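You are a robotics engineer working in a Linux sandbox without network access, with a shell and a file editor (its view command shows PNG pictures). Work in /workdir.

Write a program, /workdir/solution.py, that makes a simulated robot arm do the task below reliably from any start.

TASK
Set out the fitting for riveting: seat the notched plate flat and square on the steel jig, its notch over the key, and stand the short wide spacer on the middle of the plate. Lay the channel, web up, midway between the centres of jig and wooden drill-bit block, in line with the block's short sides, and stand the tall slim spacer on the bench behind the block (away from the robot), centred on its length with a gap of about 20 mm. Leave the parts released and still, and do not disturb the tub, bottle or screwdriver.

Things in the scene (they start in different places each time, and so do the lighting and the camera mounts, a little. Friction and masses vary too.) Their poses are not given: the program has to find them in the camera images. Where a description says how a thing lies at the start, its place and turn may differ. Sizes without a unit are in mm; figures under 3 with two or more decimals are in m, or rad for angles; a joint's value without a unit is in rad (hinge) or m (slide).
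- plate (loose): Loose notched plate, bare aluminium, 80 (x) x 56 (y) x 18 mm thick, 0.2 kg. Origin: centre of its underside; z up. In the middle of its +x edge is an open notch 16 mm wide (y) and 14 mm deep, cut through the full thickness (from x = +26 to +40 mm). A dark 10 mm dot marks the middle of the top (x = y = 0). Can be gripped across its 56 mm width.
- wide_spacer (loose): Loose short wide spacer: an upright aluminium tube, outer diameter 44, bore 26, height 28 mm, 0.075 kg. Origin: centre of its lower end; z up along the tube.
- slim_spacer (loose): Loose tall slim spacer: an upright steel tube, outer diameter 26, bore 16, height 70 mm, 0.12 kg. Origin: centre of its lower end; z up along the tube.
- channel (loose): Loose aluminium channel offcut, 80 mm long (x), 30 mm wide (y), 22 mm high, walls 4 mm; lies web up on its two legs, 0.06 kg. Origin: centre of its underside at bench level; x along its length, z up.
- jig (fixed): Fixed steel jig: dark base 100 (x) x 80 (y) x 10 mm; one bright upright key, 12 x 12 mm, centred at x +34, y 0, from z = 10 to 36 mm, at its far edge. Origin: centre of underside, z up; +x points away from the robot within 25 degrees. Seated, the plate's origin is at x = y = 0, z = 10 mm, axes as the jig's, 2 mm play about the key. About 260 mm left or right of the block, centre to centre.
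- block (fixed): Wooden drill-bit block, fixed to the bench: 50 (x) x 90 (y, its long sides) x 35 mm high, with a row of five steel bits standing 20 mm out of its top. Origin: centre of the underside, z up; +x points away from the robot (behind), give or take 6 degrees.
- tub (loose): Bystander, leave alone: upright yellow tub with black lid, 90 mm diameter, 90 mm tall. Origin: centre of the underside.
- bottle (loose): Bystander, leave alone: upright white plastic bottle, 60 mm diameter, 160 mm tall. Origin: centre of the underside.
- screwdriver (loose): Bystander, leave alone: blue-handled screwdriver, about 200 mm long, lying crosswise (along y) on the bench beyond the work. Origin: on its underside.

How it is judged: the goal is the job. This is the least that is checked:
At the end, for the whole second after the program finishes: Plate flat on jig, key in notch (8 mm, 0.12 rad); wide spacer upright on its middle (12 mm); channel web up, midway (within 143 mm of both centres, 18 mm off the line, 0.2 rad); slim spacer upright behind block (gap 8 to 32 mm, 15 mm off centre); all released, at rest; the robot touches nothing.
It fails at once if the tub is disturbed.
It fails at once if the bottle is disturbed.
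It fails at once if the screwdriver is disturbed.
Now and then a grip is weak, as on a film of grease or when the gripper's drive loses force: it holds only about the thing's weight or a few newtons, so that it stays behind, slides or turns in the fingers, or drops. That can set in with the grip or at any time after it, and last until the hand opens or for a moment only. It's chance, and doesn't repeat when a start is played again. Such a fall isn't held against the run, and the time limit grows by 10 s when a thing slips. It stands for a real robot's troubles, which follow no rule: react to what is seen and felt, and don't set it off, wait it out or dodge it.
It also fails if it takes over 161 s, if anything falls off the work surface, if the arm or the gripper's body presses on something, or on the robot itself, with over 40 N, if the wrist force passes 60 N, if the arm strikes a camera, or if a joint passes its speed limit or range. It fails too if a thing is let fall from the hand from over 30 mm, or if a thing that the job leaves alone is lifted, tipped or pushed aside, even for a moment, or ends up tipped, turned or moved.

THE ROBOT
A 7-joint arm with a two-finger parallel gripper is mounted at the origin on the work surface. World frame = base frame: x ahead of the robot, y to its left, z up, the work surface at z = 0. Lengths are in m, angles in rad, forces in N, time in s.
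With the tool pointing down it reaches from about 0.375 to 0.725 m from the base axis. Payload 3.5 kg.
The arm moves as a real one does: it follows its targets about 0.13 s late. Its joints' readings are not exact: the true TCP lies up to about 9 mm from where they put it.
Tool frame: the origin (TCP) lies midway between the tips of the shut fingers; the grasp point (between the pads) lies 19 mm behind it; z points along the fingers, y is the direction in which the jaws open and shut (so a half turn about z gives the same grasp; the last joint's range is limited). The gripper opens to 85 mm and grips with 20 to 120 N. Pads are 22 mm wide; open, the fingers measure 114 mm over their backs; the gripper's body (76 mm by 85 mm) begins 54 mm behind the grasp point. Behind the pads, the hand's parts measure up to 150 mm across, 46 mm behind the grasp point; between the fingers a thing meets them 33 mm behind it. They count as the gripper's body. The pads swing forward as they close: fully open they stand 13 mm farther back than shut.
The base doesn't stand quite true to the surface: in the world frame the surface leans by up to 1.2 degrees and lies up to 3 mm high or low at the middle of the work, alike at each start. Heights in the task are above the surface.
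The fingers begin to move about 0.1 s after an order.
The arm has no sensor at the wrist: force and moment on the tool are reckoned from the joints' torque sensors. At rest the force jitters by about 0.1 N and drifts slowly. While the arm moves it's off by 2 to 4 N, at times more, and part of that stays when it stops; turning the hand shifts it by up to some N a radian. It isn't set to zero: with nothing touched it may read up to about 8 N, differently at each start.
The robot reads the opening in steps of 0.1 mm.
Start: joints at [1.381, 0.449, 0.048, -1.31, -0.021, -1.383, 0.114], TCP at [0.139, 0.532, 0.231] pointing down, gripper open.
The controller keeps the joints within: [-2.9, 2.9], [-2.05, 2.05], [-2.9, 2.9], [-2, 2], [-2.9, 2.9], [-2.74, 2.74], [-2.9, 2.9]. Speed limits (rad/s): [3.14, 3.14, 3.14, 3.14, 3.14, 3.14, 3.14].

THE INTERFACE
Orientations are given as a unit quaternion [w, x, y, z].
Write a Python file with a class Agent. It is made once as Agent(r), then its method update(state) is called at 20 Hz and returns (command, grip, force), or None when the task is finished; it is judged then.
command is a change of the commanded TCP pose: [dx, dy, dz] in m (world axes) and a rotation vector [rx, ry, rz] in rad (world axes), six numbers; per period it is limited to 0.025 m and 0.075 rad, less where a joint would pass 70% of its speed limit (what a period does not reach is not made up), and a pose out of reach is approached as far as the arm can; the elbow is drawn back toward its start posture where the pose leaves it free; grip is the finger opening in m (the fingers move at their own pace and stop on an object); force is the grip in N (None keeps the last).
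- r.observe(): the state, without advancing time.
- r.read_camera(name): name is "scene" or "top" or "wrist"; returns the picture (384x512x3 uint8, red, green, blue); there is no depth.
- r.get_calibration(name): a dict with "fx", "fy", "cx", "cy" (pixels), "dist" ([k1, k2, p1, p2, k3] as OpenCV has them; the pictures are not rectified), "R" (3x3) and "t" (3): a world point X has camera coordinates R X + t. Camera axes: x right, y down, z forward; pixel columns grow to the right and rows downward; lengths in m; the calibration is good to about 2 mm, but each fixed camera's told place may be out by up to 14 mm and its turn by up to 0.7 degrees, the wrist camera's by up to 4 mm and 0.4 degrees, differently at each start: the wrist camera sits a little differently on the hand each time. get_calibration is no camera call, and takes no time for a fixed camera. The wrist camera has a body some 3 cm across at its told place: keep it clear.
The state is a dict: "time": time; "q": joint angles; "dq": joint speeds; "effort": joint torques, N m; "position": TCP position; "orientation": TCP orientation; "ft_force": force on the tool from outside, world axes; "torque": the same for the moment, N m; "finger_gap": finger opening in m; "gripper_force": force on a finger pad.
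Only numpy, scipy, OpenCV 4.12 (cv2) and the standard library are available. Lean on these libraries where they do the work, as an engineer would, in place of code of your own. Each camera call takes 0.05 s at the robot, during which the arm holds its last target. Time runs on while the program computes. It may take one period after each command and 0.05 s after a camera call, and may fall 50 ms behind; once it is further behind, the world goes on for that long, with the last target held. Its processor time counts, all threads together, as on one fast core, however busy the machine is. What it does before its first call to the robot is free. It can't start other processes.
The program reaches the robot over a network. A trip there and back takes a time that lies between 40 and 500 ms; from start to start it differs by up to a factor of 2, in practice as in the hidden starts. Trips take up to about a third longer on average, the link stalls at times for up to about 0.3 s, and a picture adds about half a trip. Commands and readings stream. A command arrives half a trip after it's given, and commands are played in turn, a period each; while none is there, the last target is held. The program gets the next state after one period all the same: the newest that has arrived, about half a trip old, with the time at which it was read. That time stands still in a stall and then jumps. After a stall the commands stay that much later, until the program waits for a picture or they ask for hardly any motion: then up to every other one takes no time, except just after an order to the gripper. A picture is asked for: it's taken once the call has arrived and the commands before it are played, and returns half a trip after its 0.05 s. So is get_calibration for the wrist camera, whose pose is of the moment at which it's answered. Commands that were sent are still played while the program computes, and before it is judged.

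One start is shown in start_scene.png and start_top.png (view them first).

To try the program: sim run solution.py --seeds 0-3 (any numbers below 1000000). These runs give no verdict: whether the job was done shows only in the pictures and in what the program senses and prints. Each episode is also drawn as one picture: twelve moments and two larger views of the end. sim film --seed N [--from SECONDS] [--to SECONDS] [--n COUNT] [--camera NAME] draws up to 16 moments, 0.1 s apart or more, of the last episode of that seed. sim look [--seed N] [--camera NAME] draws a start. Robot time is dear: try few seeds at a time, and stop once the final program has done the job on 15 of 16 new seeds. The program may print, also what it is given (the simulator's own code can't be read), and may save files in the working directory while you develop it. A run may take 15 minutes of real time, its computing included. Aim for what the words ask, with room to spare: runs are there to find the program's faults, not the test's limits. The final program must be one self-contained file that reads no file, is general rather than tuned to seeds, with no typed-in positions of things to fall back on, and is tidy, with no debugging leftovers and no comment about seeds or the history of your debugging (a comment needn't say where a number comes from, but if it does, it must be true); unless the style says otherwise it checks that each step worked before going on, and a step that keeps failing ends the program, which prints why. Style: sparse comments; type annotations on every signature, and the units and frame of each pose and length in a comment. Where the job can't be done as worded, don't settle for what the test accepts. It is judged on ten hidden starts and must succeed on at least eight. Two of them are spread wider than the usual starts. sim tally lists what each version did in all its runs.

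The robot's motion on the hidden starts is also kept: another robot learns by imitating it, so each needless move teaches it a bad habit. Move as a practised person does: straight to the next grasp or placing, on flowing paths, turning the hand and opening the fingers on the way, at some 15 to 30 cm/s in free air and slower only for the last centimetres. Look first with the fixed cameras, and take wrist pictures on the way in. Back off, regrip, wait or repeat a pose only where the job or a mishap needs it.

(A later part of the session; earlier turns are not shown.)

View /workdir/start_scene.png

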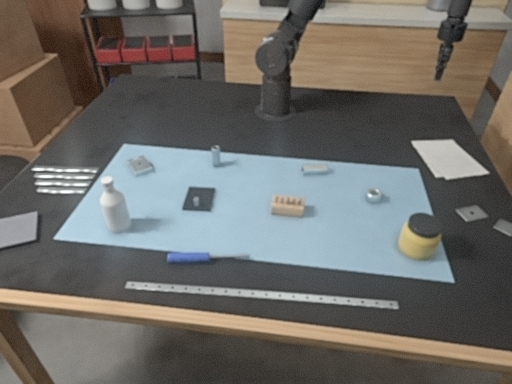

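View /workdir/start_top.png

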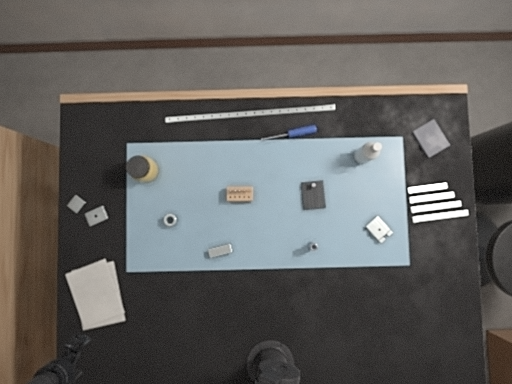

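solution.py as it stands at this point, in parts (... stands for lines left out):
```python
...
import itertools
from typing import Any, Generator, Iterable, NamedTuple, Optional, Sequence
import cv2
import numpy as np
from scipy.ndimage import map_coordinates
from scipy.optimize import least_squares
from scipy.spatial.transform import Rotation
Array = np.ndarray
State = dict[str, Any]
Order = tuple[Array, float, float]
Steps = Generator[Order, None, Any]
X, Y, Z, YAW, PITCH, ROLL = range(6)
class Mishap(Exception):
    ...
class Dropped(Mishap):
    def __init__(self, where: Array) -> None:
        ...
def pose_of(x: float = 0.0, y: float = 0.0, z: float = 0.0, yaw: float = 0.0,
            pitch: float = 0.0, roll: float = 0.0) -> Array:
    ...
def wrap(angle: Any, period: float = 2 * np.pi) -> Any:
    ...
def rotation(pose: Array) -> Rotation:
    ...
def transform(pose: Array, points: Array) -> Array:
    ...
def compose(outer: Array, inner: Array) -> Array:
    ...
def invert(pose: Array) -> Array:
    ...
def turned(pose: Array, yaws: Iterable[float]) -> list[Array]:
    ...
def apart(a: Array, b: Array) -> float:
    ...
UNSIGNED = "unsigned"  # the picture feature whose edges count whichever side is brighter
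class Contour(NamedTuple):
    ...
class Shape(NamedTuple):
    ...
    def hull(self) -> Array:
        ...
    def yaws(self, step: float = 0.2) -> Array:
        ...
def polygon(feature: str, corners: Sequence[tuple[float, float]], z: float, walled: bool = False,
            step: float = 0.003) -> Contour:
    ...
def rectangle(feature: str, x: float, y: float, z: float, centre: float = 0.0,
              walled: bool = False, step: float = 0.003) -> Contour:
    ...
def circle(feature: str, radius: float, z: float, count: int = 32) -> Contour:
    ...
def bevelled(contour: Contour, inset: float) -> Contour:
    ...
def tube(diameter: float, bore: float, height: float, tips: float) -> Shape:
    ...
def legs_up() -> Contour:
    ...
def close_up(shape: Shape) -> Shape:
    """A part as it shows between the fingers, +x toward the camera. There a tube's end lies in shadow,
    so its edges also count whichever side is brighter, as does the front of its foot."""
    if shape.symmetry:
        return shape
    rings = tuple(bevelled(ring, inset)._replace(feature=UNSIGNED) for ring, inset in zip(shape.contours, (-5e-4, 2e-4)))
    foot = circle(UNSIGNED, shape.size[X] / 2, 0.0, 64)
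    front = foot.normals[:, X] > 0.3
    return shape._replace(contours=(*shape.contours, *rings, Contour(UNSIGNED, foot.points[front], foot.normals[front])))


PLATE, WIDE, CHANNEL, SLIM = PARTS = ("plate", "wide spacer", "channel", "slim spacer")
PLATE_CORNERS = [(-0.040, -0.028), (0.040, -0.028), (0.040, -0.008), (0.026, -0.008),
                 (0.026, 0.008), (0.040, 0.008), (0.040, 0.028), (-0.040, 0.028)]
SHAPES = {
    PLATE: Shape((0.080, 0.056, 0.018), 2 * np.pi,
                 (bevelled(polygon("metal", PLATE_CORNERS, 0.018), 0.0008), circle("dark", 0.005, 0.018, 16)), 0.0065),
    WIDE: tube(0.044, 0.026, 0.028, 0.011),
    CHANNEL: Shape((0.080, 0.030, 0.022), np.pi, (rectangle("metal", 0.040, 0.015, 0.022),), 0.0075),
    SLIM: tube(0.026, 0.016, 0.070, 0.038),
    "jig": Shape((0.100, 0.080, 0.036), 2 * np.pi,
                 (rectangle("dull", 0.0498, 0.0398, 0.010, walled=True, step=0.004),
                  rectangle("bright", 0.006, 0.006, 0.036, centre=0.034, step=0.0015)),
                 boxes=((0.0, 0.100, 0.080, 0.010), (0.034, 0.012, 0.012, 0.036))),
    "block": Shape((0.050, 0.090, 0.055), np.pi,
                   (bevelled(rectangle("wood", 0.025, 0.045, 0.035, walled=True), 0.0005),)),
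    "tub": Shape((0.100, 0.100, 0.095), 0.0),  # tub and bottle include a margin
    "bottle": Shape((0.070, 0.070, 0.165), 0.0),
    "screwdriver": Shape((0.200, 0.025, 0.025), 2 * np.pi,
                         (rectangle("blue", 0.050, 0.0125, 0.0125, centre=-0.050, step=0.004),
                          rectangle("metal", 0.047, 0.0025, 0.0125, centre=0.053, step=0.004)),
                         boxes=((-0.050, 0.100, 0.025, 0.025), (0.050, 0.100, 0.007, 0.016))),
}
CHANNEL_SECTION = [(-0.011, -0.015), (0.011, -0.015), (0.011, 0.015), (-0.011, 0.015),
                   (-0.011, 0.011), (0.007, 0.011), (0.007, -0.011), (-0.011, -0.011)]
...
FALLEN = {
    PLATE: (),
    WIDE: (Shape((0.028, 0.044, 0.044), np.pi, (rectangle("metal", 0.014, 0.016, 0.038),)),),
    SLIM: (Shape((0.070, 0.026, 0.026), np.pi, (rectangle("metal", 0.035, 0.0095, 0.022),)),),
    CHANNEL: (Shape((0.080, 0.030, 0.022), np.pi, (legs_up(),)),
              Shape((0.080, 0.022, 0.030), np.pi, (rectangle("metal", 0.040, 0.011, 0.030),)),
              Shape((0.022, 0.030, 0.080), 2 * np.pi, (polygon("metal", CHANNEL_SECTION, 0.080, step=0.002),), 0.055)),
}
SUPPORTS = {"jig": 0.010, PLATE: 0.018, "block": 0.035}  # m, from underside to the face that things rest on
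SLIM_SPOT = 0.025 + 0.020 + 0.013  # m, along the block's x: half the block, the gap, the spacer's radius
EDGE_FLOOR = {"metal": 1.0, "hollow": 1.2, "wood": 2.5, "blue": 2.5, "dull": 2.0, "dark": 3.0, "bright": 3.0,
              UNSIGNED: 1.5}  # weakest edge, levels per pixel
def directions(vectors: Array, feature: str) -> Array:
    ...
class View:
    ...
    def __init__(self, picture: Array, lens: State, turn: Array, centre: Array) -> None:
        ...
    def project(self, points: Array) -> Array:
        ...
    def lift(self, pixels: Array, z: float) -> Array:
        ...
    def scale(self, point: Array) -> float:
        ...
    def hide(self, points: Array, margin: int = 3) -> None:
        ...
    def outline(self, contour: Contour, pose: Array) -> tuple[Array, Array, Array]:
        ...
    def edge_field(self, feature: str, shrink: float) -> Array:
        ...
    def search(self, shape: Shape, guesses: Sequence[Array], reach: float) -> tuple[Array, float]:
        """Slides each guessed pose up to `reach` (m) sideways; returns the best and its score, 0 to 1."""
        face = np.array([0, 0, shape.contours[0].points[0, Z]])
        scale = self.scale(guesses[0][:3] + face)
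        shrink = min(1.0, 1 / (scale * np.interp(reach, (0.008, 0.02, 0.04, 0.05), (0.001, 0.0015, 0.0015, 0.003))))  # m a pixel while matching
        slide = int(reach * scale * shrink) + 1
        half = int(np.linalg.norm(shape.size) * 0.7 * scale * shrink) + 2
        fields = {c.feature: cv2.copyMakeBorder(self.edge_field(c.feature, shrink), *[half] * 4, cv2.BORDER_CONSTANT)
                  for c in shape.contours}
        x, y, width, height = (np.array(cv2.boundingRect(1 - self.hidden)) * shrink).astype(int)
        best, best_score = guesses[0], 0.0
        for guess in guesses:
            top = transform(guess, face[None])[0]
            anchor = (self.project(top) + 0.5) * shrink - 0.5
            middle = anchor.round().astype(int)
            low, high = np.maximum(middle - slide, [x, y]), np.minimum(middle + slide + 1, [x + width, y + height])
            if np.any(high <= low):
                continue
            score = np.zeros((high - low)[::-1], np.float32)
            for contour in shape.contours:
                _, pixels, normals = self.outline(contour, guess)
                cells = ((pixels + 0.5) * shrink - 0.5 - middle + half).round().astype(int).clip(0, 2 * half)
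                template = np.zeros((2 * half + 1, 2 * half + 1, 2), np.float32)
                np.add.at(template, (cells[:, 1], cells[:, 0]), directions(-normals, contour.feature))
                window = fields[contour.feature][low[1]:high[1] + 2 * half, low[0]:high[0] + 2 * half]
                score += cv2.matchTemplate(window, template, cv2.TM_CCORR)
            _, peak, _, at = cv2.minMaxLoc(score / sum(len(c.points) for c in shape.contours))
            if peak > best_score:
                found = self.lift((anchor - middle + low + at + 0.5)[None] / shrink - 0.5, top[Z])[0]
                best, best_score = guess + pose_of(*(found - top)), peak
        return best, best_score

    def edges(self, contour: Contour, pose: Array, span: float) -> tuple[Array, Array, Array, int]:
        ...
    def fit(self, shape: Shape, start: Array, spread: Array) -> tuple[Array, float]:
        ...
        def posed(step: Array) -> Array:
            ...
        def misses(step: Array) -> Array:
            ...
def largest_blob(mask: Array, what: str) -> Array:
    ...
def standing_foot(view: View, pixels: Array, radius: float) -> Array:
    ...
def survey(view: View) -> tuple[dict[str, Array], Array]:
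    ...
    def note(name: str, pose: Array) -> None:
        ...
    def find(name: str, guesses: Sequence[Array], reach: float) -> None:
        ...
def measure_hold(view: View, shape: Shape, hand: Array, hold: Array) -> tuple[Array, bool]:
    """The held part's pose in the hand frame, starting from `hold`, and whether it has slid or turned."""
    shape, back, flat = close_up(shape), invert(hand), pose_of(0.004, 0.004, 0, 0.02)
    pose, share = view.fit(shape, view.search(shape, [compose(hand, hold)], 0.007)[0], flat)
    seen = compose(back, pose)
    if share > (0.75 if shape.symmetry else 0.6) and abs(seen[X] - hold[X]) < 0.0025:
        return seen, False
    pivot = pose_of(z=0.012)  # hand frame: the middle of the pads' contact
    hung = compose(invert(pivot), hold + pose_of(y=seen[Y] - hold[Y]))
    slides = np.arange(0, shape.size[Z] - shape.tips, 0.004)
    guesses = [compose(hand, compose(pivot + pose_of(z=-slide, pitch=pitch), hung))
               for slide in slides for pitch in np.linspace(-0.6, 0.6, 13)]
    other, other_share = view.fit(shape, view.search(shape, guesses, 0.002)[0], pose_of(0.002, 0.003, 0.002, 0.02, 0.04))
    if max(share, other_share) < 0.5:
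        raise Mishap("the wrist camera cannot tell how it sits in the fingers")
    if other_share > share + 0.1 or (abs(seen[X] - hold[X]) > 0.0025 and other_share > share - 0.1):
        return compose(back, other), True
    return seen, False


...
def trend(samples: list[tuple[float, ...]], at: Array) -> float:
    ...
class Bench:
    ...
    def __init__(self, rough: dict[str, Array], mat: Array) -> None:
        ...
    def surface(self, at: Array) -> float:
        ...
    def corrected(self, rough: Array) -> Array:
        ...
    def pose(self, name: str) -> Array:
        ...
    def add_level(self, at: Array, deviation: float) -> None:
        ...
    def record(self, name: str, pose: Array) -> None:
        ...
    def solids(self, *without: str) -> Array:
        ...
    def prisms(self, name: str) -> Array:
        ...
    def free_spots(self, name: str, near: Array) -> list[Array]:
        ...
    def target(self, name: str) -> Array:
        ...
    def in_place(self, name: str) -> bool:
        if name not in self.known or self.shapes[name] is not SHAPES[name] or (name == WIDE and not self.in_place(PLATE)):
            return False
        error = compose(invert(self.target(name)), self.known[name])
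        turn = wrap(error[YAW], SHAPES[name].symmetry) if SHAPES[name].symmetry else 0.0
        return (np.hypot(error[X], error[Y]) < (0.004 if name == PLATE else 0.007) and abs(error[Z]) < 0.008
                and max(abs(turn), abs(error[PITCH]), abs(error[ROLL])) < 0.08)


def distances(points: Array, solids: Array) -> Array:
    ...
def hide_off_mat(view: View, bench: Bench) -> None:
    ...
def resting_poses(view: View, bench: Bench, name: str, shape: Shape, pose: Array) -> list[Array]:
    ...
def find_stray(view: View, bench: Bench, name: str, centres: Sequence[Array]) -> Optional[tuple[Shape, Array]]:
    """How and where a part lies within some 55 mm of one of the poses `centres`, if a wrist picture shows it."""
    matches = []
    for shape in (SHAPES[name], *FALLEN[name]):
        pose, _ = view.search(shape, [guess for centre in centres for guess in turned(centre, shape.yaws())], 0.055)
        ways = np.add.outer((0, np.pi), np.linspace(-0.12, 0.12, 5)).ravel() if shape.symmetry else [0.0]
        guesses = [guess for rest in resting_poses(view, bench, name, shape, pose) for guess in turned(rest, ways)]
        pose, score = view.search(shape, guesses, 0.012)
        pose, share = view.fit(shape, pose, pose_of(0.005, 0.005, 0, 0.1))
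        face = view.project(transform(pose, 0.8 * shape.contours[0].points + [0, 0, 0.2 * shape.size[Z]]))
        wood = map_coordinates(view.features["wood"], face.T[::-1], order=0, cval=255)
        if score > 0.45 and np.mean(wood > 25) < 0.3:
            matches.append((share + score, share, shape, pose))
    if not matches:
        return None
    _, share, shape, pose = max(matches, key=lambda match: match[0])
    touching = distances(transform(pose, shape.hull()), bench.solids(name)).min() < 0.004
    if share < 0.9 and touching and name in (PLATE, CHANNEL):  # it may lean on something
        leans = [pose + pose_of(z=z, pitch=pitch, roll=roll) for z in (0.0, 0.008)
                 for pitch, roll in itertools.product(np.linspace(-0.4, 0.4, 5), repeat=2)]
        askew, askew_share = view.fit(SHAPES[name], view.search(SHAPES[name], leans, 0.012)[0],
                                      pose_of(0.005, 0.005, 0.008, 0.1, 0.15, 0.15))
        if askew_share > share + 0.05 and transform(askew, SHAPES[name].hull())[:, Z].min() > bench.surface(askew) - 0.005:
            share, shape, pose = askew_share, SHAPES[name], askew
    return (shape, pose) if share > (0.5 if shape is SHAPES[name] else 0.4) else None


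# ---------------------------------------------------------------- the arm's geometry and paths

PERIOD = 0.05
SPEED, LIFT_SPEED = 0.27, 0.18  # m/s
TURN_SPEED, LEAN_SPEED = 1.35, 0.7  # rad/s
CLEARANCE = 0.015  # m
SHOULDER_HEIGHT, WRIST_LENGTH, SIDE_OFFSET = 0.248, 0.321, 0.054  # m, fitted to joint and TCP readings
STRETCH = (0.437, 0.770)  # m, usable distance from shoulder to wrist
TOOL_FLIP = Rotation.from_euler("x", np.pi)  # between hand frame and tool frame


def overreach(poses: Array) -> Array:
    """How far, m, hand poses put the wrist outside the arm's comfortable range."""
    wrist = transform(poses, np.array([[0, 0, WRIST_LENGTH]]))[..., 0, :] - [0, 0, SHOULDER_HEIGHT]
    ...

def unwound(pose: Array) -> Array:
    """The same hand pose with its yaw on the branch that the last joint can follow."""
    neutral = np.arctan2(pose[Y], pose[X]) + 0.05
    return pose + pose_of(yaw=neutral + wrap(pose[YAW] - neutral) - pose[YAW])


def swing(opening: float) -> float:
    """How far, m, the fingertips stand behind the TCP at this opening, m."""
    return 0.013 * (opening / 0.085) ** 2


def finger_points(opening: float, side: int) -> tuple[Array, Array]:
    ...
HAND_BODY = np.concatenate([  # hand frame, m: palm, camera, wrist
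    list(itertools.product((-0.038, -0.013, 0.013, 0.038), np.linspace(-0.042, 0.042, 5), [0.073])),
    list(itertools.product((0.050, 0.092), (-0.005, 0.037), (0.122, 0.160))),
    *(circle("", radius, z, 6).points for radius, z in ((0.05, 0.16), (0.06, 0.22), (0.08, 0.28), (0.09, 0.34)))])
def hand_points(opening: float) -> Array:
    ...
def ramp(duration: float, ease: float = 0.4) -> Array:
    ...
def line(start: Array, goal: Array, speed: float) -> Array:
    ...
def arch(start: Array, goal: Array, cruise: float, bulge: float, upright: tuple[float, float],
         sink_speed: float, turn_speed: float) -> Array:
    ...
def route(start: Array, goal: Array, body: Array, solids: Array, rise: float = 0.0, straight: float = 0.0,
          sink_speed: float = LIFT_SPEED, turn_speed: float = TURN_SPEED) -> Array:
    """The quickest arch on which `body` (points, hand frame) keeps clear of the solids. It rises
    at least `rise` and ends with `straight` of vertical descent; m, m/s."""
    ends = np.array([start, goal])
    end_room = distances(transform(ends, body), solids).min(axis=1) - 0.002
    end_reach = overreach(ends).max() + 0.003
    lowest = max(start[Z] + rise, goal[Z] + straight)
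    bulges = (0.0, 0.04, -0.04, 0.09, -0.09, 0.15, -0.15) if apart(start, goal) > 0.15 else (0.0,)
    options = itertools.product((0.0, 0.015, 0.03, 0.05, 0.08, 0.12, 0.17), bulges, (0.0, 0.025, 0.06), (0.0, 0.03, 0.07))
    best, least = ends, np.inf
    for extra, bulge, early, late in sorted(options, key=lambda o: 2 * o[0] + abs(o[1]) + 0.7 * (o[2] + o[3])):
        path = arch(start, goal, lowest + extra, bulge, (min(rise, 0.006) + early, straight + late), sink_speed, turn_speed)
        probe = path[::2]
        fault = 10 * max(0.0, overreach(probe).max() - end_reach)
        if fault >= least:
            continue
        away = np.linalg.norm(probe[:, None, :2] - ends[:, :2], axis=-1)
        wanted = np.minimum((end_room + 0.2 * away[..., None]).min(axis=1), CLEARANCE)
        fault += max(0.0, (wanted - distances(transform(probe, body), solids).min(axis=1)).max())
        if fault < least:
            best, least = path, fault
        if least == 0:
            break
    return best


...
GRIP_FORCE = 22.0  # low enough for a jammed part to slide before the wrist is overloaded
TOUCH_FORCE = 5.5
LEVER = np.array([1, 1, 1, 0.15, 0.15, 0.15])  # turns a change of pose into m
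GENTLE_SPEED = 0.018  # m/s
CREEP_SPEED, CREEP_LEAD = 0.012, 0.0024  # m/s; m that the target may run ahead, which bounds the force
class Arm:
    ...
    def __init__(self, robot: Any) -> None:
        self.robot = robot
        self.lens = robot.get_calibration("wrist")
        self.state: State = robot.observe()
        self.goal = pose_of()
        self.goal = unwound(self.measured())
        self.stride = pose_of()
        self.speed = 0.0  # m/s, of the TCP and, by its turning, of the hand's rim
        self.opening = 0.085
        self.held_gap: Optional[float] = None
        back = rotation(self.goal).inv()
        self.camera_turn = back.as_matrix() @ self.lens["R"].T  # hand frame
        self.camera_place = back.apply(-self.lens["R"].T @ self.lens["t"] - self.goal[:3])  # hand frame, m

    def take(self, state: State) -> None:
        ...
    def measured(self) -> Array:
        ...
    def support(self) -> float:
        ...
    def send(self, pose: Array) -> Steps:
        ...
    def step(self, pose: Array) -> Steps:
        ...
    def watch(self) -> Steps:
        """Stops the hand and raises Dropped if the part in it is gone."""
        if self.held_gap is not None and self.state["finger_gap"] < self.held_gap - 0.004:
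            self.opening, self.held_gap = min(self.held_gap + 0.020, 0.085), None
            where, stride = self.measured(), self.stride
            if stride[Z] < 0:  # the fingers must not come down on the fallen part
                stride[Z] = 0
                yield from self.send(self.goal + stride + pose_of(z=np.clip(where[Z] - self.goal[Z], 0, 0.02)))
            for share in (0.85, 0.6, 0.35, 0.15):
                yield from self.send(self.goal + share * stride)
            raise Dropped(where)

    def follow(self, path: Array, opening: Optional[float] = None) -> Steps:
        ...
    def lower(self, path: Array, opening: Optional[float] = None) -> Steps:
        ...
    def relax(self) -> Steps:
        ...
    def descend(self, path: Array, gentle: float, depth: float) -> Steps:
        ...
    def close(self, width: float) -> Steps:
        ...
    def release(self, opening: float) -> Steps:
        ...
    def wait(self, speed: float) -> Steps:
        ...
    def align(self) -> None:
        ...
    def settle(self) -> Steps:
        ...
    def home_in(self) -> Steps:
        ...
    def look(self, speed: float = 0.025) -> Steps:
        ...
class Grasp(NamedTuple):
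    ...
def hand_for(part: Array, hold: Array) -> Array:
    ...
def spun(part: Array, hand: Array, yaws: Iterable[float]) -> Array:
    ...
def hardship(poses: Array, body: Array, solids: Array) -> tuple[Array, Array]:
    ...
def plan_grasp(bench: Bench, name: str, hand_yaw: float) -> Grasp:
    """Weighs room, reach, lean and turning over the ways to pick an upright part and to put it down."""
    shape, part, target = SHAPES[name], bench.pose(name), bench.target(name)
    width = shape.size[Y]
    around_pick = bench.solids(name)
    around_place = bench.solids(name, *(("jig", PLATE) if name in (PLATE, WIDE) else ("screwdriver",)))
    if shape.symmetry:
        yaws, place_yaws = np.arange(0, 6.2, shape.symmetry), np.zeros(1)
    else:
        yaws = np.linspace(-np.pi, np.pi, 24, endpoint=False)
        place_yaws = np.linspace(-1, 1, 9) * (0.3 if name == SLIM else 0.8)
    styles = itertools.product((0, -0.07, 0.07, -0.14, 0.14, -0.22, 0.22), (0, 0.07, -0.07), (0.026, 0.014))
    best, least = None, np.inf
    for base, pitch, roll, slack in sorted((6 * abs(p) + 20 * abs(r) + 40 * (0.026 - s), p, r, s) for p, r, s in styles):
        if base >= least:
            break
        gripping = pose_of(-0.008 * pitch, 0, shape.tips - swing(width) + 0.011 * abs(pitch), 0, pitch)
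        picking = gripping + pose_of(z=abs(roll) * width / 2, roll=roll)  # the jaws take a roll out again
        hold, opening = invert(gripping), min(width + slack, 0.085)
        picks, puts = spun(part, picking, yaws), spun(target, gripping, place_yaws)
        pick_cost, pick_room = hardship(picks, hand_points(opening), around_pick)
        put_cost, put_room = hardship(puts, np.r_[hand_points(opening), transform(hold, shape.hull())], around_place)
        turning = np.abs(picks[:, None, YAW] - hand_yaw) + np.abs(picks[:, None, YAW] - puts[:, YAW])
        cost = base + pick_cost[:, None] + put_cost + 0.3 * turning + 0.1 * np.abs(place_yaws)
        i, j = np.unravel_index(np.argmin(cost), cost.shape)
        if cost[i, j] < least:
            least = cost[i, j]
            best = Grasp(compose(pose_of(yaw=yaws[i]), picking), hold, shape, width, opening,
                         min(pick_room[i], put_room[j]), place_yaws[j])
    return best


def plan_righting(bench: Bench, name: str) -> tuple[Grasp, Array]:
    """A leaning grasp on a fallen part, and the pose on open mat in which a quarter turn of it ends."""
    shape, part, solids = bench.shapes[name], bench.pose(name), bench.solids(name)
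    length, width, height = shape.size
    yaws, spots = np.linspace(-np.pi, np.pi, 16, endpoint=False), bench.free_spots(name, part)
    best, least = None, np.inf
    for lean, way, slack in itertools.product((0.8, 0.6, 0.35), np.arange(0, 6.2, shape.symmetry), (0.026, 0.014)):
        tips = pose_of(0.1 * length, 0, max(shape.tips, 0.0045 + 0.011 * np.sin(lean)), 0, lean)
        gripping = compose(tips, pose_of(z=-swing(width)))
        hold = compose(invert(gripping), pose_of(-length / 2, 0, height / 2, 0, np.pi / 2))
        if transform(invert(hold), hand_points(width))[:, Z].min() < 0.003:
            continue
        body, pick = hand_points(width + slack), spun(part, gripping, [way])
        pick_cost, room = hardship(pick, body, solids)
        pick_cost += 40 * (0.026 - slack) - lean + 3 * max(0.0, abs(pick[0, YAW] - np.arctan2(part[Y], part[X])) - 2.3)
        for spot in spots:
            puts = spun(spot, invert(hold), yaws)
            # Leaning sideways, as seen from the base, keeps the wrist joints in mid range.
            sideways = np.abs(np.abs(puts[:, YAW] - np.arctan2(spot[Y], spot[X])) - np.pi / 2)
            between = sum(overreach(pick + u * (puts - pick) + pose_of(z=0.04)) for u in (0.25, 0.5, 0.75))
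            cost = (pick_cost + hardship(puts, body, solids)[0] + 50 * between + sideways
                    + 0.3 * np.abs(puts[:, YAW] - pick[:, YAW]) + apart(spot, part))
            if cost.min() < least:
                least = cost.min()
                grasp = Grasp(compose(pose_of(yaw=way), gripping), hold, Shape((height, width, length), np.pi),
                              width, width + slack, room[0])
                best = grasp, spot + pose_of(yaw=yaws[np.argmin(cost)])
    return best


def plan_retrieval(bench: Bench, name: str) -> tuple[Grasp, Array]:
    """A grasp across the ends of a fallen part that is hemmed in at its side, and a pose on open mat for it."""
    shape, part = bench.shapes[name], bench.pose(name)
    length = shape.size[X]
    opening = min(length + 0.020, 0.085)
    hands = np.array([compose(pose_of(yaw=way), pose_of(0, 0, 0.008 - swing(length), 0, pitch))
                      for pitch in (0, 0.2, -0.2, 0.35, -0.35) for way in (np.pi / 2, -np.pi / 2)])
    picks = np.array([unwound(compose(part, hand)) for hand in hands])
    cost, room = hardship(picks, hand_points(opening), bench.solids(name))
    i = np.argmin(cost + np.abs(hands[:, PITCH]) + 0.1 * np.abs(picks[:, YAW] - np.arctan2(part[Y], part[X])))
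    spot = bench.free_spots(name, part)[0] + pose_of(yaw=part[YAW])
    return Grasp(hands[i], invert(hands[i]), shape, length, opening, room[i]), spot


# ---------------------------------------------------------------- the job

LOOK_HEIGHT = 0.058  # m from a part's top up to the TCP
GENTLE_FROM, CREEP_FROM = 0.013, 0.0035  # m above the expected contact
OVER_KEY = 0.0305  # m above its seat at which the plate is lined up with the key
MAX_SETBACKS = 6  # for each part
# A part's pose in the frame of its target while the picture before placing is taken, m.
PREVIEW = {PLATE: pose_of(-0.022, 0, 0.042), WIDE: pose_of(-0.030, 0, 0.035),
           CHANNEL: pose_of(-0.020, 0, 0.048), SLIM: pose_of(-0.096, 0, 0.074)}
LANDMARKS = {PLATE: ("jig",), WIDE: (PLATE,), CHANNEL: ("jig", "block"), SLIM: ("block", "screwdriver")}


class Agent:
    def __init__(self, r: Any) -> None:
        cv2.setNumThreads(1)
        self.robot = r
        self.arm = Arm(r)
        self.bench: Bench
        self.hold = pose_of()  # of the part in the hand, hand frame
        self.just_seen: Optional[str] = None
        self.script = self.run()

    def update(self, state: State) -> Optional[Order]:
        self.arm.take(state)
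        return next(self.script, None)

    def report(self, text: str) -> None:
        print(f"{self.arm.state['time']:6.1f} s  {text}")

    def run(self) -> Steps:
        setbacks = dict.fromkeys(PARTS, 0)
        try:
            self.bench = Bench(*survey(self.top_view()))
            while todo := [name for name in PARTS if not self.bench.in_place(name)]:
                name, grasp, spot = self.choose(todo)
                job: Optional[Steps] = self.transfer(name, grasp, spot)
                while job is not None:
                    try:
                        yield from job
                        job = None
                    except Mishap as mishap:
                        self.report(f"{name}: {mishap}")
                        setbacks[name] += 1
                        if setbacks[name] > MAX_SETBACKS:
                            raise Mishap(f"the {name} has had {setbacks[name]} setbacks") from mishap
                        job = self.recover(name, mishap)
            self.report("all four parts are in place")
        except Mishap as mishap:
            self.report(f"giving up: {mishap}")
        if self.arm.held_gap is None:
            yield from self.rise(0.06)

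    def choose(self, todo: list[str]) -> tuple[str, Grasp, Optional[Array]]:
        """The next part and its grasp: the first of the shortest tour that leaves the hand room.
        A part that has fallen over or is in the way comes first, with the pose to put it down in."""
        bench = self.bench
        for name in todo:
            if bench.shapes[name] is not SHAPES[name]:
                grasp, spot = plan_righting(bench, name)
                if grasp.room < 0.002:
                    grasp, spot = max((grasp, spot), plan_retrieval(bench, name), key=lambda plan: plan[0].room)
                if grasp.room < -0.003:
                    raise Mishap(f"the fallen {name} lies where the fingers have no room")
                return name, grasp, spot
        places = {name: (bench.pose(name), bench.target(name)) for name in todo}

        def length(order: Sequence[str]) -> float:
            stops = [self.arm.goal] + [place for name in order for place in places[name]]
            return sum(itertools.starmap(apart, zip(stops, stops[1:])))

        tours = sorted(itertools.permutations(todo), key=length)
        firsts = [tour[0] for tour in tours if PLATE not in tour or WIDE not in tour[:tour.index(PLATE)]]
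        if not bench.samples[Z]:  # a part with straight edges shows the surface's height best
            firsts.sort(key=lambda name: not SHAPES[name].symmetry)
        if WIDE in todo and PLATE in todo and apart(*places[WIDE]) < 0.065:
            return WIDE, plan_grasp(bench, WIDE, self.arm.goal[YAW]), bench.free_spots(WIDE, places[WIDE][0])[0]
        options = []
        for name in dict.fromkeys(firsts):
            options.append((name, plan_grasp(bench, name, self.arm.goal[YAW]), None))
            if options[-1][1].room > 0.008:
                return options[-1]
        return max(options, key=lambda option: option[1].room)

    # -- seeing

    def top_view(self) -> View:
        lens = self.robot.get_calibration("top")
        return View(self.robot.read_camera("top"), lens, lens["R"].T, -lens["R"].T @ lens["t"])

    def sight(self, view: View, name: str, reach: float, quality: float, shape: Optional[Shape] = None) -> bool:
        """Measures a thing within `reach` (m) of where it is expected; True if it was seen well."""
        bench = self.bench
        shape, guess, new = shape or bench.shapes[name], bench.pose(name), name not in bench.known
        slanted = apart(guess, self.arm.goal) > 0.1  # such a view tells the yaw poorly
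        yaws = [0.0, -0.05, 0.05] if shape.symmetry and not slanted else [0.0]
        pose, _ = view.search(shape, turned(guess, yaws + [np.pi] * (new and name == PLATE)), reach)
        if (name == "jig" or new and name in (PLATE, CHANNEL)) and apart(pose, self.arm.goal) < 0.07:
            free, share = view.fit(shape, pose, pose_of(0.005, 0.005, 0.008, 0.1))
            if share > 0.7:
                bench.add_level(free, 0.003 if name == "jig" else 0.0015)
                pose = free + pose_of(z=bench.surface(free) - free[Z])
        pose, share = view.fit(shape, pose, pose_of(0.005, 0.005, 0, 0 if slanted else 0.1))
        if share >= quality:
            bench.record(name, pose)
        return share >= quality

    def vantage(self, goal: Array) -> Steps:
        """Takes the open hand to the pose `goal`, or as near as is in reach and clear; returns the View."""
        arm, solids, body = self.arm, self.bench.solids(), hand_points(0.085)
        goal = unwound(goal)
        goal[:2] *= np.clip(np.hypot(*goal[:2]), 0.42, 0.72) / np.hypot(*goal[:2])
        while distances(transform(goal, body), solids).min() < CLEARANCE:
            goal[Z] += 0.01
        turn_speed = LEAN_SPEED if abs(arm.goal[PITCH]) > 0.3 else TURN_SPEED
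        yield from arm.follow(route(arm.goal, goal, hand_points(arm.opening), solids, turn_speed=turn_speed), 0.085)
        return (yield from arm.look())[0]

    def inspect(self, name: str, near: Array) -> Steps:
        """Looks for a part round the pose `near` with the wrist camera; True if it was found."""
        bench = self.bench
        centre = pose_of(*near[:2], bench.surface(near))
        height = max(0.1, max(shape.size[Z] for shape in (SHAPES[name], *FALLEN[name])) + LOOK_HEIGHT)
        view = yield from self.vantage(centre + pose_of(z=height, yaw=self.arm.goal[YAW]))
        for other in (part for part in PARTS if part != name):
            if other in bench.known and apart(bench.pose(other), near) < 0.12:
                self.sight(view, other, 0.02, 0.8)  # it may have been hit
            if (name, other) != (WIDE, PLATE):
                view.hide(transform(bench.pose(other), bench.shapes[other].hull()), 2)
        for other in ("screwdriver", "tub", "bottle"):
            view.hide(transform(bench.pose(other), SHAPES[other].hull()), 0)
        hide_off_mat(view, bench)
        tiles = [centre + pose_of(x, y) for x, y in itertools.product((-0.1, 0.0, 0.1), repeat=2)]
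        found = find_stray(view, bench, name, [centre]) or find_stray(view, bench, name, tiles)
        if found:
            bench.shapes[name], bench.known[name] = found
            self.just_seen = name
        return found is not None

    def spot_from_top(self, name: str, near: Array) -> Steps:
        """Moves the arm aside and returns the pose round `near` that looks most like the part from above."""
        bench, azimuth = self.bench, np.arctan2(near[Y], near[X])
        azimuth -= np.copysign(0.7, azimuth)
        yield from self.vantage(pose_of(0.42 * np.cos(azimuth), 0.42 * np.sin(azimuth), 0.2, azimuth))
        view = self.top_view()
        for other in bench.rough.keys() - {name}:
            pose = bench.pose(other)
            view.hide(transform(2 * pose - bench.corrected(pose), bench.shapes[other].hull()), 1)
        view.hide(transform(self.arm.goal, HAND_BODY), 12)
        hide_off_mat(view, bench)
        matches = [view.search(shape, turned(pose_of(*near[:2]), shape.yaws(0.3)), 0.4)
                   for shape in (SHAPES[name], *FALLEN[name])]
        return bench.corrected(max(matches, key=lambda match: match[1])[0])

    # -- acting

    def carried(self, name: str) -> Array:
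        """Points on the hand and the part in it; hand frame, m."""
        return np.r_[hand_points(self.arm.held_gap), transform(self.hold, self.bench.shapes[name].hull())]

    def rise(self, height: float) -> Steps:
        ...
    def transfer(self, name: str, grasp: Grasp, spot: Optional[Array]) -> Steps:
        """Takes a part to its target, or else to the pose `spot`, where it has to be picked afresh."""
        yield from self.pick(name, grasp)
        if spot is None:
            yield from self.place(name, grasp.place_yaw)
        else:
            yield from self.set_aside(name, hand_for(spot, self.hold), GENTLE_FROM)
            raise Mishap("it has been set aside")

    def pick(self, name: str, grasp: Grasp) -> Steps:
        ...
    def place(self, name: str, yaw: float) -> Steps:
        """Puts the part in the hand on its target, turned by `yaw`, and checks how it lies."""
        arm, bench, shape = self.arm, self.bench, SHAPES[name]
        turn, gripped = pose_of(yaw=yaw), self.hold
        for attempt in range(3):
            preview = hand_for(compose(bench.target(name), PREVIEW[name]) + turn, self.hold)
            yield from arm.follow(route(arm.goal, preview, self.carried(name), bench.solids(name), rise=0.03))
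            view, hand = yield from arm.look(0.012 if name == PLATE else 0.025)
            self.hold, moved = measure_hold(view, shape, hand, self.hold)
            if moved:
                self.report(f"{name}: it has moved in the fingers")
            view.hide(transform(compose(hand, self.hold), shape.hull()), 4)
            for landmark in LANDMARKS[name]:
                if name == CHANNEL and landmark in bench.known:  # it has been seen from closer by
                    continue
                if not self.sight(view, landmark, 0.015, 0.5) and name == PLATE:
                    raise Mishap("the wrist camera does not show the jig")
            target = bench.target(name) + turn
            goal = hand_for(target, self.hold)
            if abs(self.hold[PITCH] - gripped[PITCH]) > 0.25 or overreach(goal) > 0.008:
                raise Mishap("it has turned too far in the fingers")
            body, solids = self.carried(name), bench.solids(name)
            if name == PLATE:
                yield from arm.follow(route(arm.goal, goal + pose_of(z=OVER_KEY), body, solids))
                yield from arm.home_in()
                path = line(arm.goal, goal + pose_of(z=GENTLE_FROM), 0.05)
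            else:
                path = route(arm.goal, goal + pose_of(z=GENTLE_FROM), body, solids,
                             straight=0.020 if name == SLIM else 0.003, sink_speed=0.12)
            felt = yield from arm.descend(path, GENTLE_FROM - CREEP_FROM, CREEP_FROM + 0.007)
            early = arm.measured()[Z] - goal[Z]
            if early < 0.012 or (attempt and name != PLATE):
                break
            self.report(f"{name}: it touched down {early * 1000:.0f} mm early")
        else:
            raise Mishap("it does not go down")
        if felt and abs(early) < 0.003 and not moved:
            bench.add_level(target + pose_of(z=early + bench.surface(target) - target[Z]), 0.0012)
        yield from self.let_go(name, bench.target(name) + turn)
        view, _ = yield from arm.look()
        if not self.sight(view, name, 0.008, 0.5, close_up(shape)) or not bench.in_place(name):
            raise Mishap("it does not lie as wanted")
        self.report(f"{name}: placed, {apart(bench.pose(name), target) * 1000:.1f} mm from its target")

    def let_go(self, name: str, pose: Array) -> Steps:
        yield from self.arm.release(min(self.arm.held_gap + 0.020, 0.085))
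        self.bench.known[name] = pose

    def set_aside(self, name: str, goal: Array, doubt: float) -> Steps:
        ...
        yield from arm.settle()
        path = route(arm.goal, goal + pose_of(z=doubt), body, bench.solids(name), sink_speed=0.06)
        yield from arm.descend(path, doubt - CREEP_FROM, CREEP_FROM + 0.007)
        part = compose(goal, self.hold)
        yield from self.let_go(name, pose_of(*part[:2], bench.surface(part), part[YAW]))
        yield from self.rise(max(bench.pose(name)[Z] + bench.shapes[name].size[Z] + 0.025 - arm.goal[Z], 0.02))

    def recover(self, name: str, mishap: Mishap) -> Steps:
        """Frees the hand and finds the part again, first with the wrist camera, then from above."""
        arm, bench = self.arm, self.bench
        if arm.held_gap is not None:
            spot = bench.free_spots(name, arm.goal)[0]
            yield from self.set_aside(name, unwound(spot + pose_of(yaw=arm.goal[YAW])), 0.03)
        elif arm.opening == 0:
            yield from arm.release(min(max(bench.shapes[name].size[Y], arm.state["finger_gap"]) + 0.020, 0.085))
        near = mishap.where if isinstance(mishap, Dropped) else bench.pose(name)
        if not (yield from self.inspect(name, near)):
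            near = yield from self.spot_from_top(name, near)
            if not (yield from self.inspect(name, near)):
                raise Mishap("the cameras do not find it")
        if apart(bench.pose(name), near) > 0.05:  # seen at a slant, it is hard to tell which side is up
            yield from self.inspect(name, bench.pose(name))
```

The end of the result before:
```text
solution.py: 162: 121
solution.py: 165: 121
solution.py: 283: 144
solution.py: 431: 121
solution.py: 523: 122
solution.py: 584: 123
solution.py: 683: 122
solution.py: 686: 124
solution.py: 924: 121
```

```bash
cd /workdir && python3 - <<'E'
exec(open('ed.py').read())
a=s.index('        setbacks = dict.fromkeys(PARTS, 0)'); b=s.index('            self.report("all four parts')
rep(s[a:b],'''        attempts = dict.fromkeys(PARTS, 0)
        try:
            self.bench = Bench(*survey(self.top_view()))
            while todo := [name for name in PARTS if not self.bench.in_place(name)]:
                name, grasp, spot = self.choose(todo)
                if attempts[name] == MAX_ATTEMPTS:
                    raise Mishap(f"the {name} is not in place after {MAX_ATTEMPTS} attempts")
                attempts[name] += 1
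                try:
                    yield from self.transfer(name, grasp, spot)
                except Mishap as mishap:
                    self.report(f"{name}: {mishap}")
                    yield from self.recover(name, mishap)
''')
rep('MAX_SETBACKS = 6  #','MAX_ATTEMPTS = 7  #')
rep('''            raise Mishap("it has been set aside")
''','''            self.report(f"{name}: set aside")
            yield from self.locate(name, self.bench.pose(name))
''')
a=s.index('    def recover(self')
rep(s[a:],'''    def recover(self, name: str, mishap: Mishap) -> Steps:
        """Frees the hand and finds the part again."""
        arm, bench = self.arm, self.bench
        if arm.held_gap is not None:
            spot = bench.free_spots(name, arm.goal)[0]
            try:
                yield from self.set_aside(name, unwound(spot + pose_of(yaw=arm.goal[YAW])), 0.03)
            except Dropped as drop:
                self.report(f"{name}: {drop}")
                mishap = drop
        elif arm.opening == 0:
            yield from arm.release(opening_for(max(bench.shapes[name].size[Y], arm.state["finger_gap"])))
        yield from self.locate(name, mishap.where if isinstance(mishap, Dropped) else bench.pose(name))
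''')
rep('''    # -- acting
''','''    def locate(self, name: str, near: Array) -> Steps:
        """Finds a part last known round the pose `near`, first with the wrist camera, then from above."""
        for attempt in range(3):
            if attempt:
                near = yield from self.spot_from_top(name, near)
            if (yield from self.inspect(name, near)):
                break
        else:
            raise Mishap(f"the cameras do not find the {name}")
        if apart(self.bench.pose(name), near) > 0.05:  # seen at a slant, it is hard to tell which side is up
            yield from self.inspect(name, self.bench.pose(name))

    # -- acting
''')
rep('''def swing(opening''','''def opening_for(width: float) -> float:
    """The opening, m, that leaves the pads well clear of a part `width` (m) wide."""
    return min(width + 0.020, FULL_OPENING)


def swing(opening''')
rep('''CLEARANCE = 0.015  # m
''','''CLEARANCE = 0.015  # m
FULL_OPENING = 0.085  # m
''')
rep('(opening / 0.085) ** 2','(opening / FULL_OPENING) ** 2')
rep('self.opening = 0.085','self.opening = FULL_OPENING')
rep('= min(self.held_gap + 0.020, 0.085), None','= opening_for(self.held_gap), None')
rep('min(width + slack, 0.085)','min(width + slack, FULL_OPENING)')
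rep('opening = min(length + 0.020, 0.085)','opening = opening_for(length)')
rep('hand_points(0.085)','hand_points(FULL_OPENING)')
rep('''        yield from arm.follow(route(arm.goal, goal, hand_points(arm.opening), solids, turn_speed=turn_speed), 0.085)''',
'''        path = route(arm.goal, goal, hand_points(arm.opening), solids, turn_speed=turn_speed)
        yield from arm.follow(path, FULL_OPENING)''')
rep('release(min(self.arm.held_gap + 0.020, 0.085))','release(opening_for(self.arm.held_gap))')
# long lines
rep('''    rings = tuple(bevelled(ring, inset)._replace(feature=UNSIGNED) for ring, inset in zip(shape.contours, (-5e-4, 2e-4)))
    foot = circle(UNSIGNED, shape.size[X] / 2, 0.0, 64)
    front = foot.normals[:, X] > 0.3
    return shape._replace(contours=(*shape.contours, *rings, Contour(UNSIGNED, foot.points[front], foot.normals[front])))''',
'''    rings = [bevelled(ring, inset)._replace(feature=UNSIGNED) for ring, inset in zip(shape.contours, (-5e-4, 2e-4))]
    foot = circle(UNSIGNED, shape.size[X] / 2, 0.0, 64)
    front = foot.normals[:, X] > 0.3
    rings.append(Contour(UNSIGNED, foot.points[front], foot.normals[front]))
    return shape._replace(contours=(*shape.contours, *rings))''')
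rep('''        shrink = min(1.0, 1 / (scale * np.interp(reach, (0.008, 0.02, 0.04, 0.05), (0.001, 0.0015, 0.0015, 0.003))))  # m a pixel while matching
''','''        grain = np.interp(reach, (0.008, 0.02, 0.04, 0.05), (0.001, 0.0015, 0.0015, 0.003))  # m a pixel while matching
        shrink = min(1.0, 1 / (scale * grain))
''')
rep('''    other, other_share = view.fit(shape, view.search(shape, guesses, 0.002)[0], pose_of(0.002, 0.003, 0.002, 0.02, 0.04))
''','''    other, _ = view.search(shape, guesses, 0.002)
    other, other_share = view.fit(shape, other, pose_of(0.002, 0.003, 0.002, 0.02, 0.04))
''')
rep('''        if name not in self.known or self.shapes[name] is not SHAPES[name] or (name == WIDE and not self.in_place(PLATE)):
            return False
''','''        if name not in self.known or self.shapes[name] is not SHAPES[name]:
            return False
        if name == WIDE and not self.in_place(PLATE):
            return False
''')
rep('''        if askew_share > share + 0.05 and transform(askew, SHAPES[name].hull())[:, Z].min() > bench.surface(askew) - 0.005:
''','''        sunk = bench.surface(askew) - transform(askew, SHAPES[name].hull())[:, Z].min()
        if askew_share > share + 0.05 and sunk < 0.005:
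''')
rep('''    options = itertools.product((0.0, 0.015, 0.03, 0.05, 0.08, 0.12, 0.17), bulges, (0.0, 0.025, 0.06), (0.0, 0.03, 0.07))
''','''    extras = (0.0, 0.015, 0.03, 0.05, 0.08, 0.12, 0.17)
    options = itertools.product(extras, bulges, (0.0, 0.025, 0.06), (0.0, 0.03, 0.07))
''')
rep('''        path = arch(start, goal, lowest + extra, bulge, (min(rise, 0.006) + early, straight + late), sink_speed, turn_speed)
''','''        upright = min(rise, 0.006) + early, straight + late
        path = arch(start, goal, lowest + extra, bulge, upright, sink_speed, turn_speed)
''')
rep('''    best, least = None, np.inf
    for base, pitch, roll, slack in sorted((6 * abs(p) + 20 * abs(r) + 40 * (0.026 - s), p, r, s) for p, r, s in styles):
''','''    priced = [(6 * abs(p) + 20 * abs(r) + 40 * (0.026 - s), p, r, s) for p, r, s in styles]
    best, least = None, np.inf
    for base, pitch, roll, slack in sorted(priced):
''')
rep('''        self.report(f"{name}: placed, {apart(bench.pose(name), target) * 1000:.1f} mm from its target")
''','''        self.report(f"{name}: placed, {apart(bench.pose(name), target) * 1000:.1f} mm from its target")
        if name == SLIM:
            offset = compose(invert(bench.pose("block")), bench.pose(SLIM)) * 1000
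            gap = offset[X] - (SHAPES["block"].size[X] + shape.size[X]) * 500
            self.report(f"{name}: gap to the block {gap:.0f} mm, {abs(offset[Y]):.0f} mm off its centre")
''')
save()
E
awk 'length>120{print FILENAME": "FNR": "length}' solution.py
sed 's/dict(PLAN)/{SLIM:17,CHANNEL:24}/' f_drop.py > f1.py; python3 mkdev.py safe f1.py && sim run dev.py --seeds 8
```

```text
seed 8: ran (110.71 s, 1.58 s of it while the program computed)
  peaks (forces smoothed over 0.04 s; joint_speed as a share of its limit): {'wrist_N': 17.93, 'joint_speed': 0.41}
  printed:
    data/run_9217853904.pkl
       6.4 s  plate: it slipped out of the fingers
      14.8 s  plate: placed, 0.3 mm from its target
      23.2 s  wide spacer: placed, 0.4 mm from its target
    FAULT channel 28.75 [ 0.523 -0.23   0.051]
      29.5 s  channel: it slipped out of the fingers
      47.8 s  channel: set aside
      61.5 s  channel: set aside
      70.4 s  channel: placed, 1.2 mm from its target
    FAULT slim spacer 74.875 [0.628 0.204 0.108]
      75.6 s  slim spacer: it slipped out of the fingers
      85.1 s  slim spacer: set aside
      99.8 s  slim spacer: set aside
     108.7 s  slim spacer: placed, 3.9 mm from its target
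     108.7 s  slim spacer: gap to the block 21 mm, 4 mm off its centre
     108.7 s  all four parts are in place
seed 8 drawn, picture: /workdir/pics/film_30_8.png
1 run
```

View /workdir/pics/film_30_8.png

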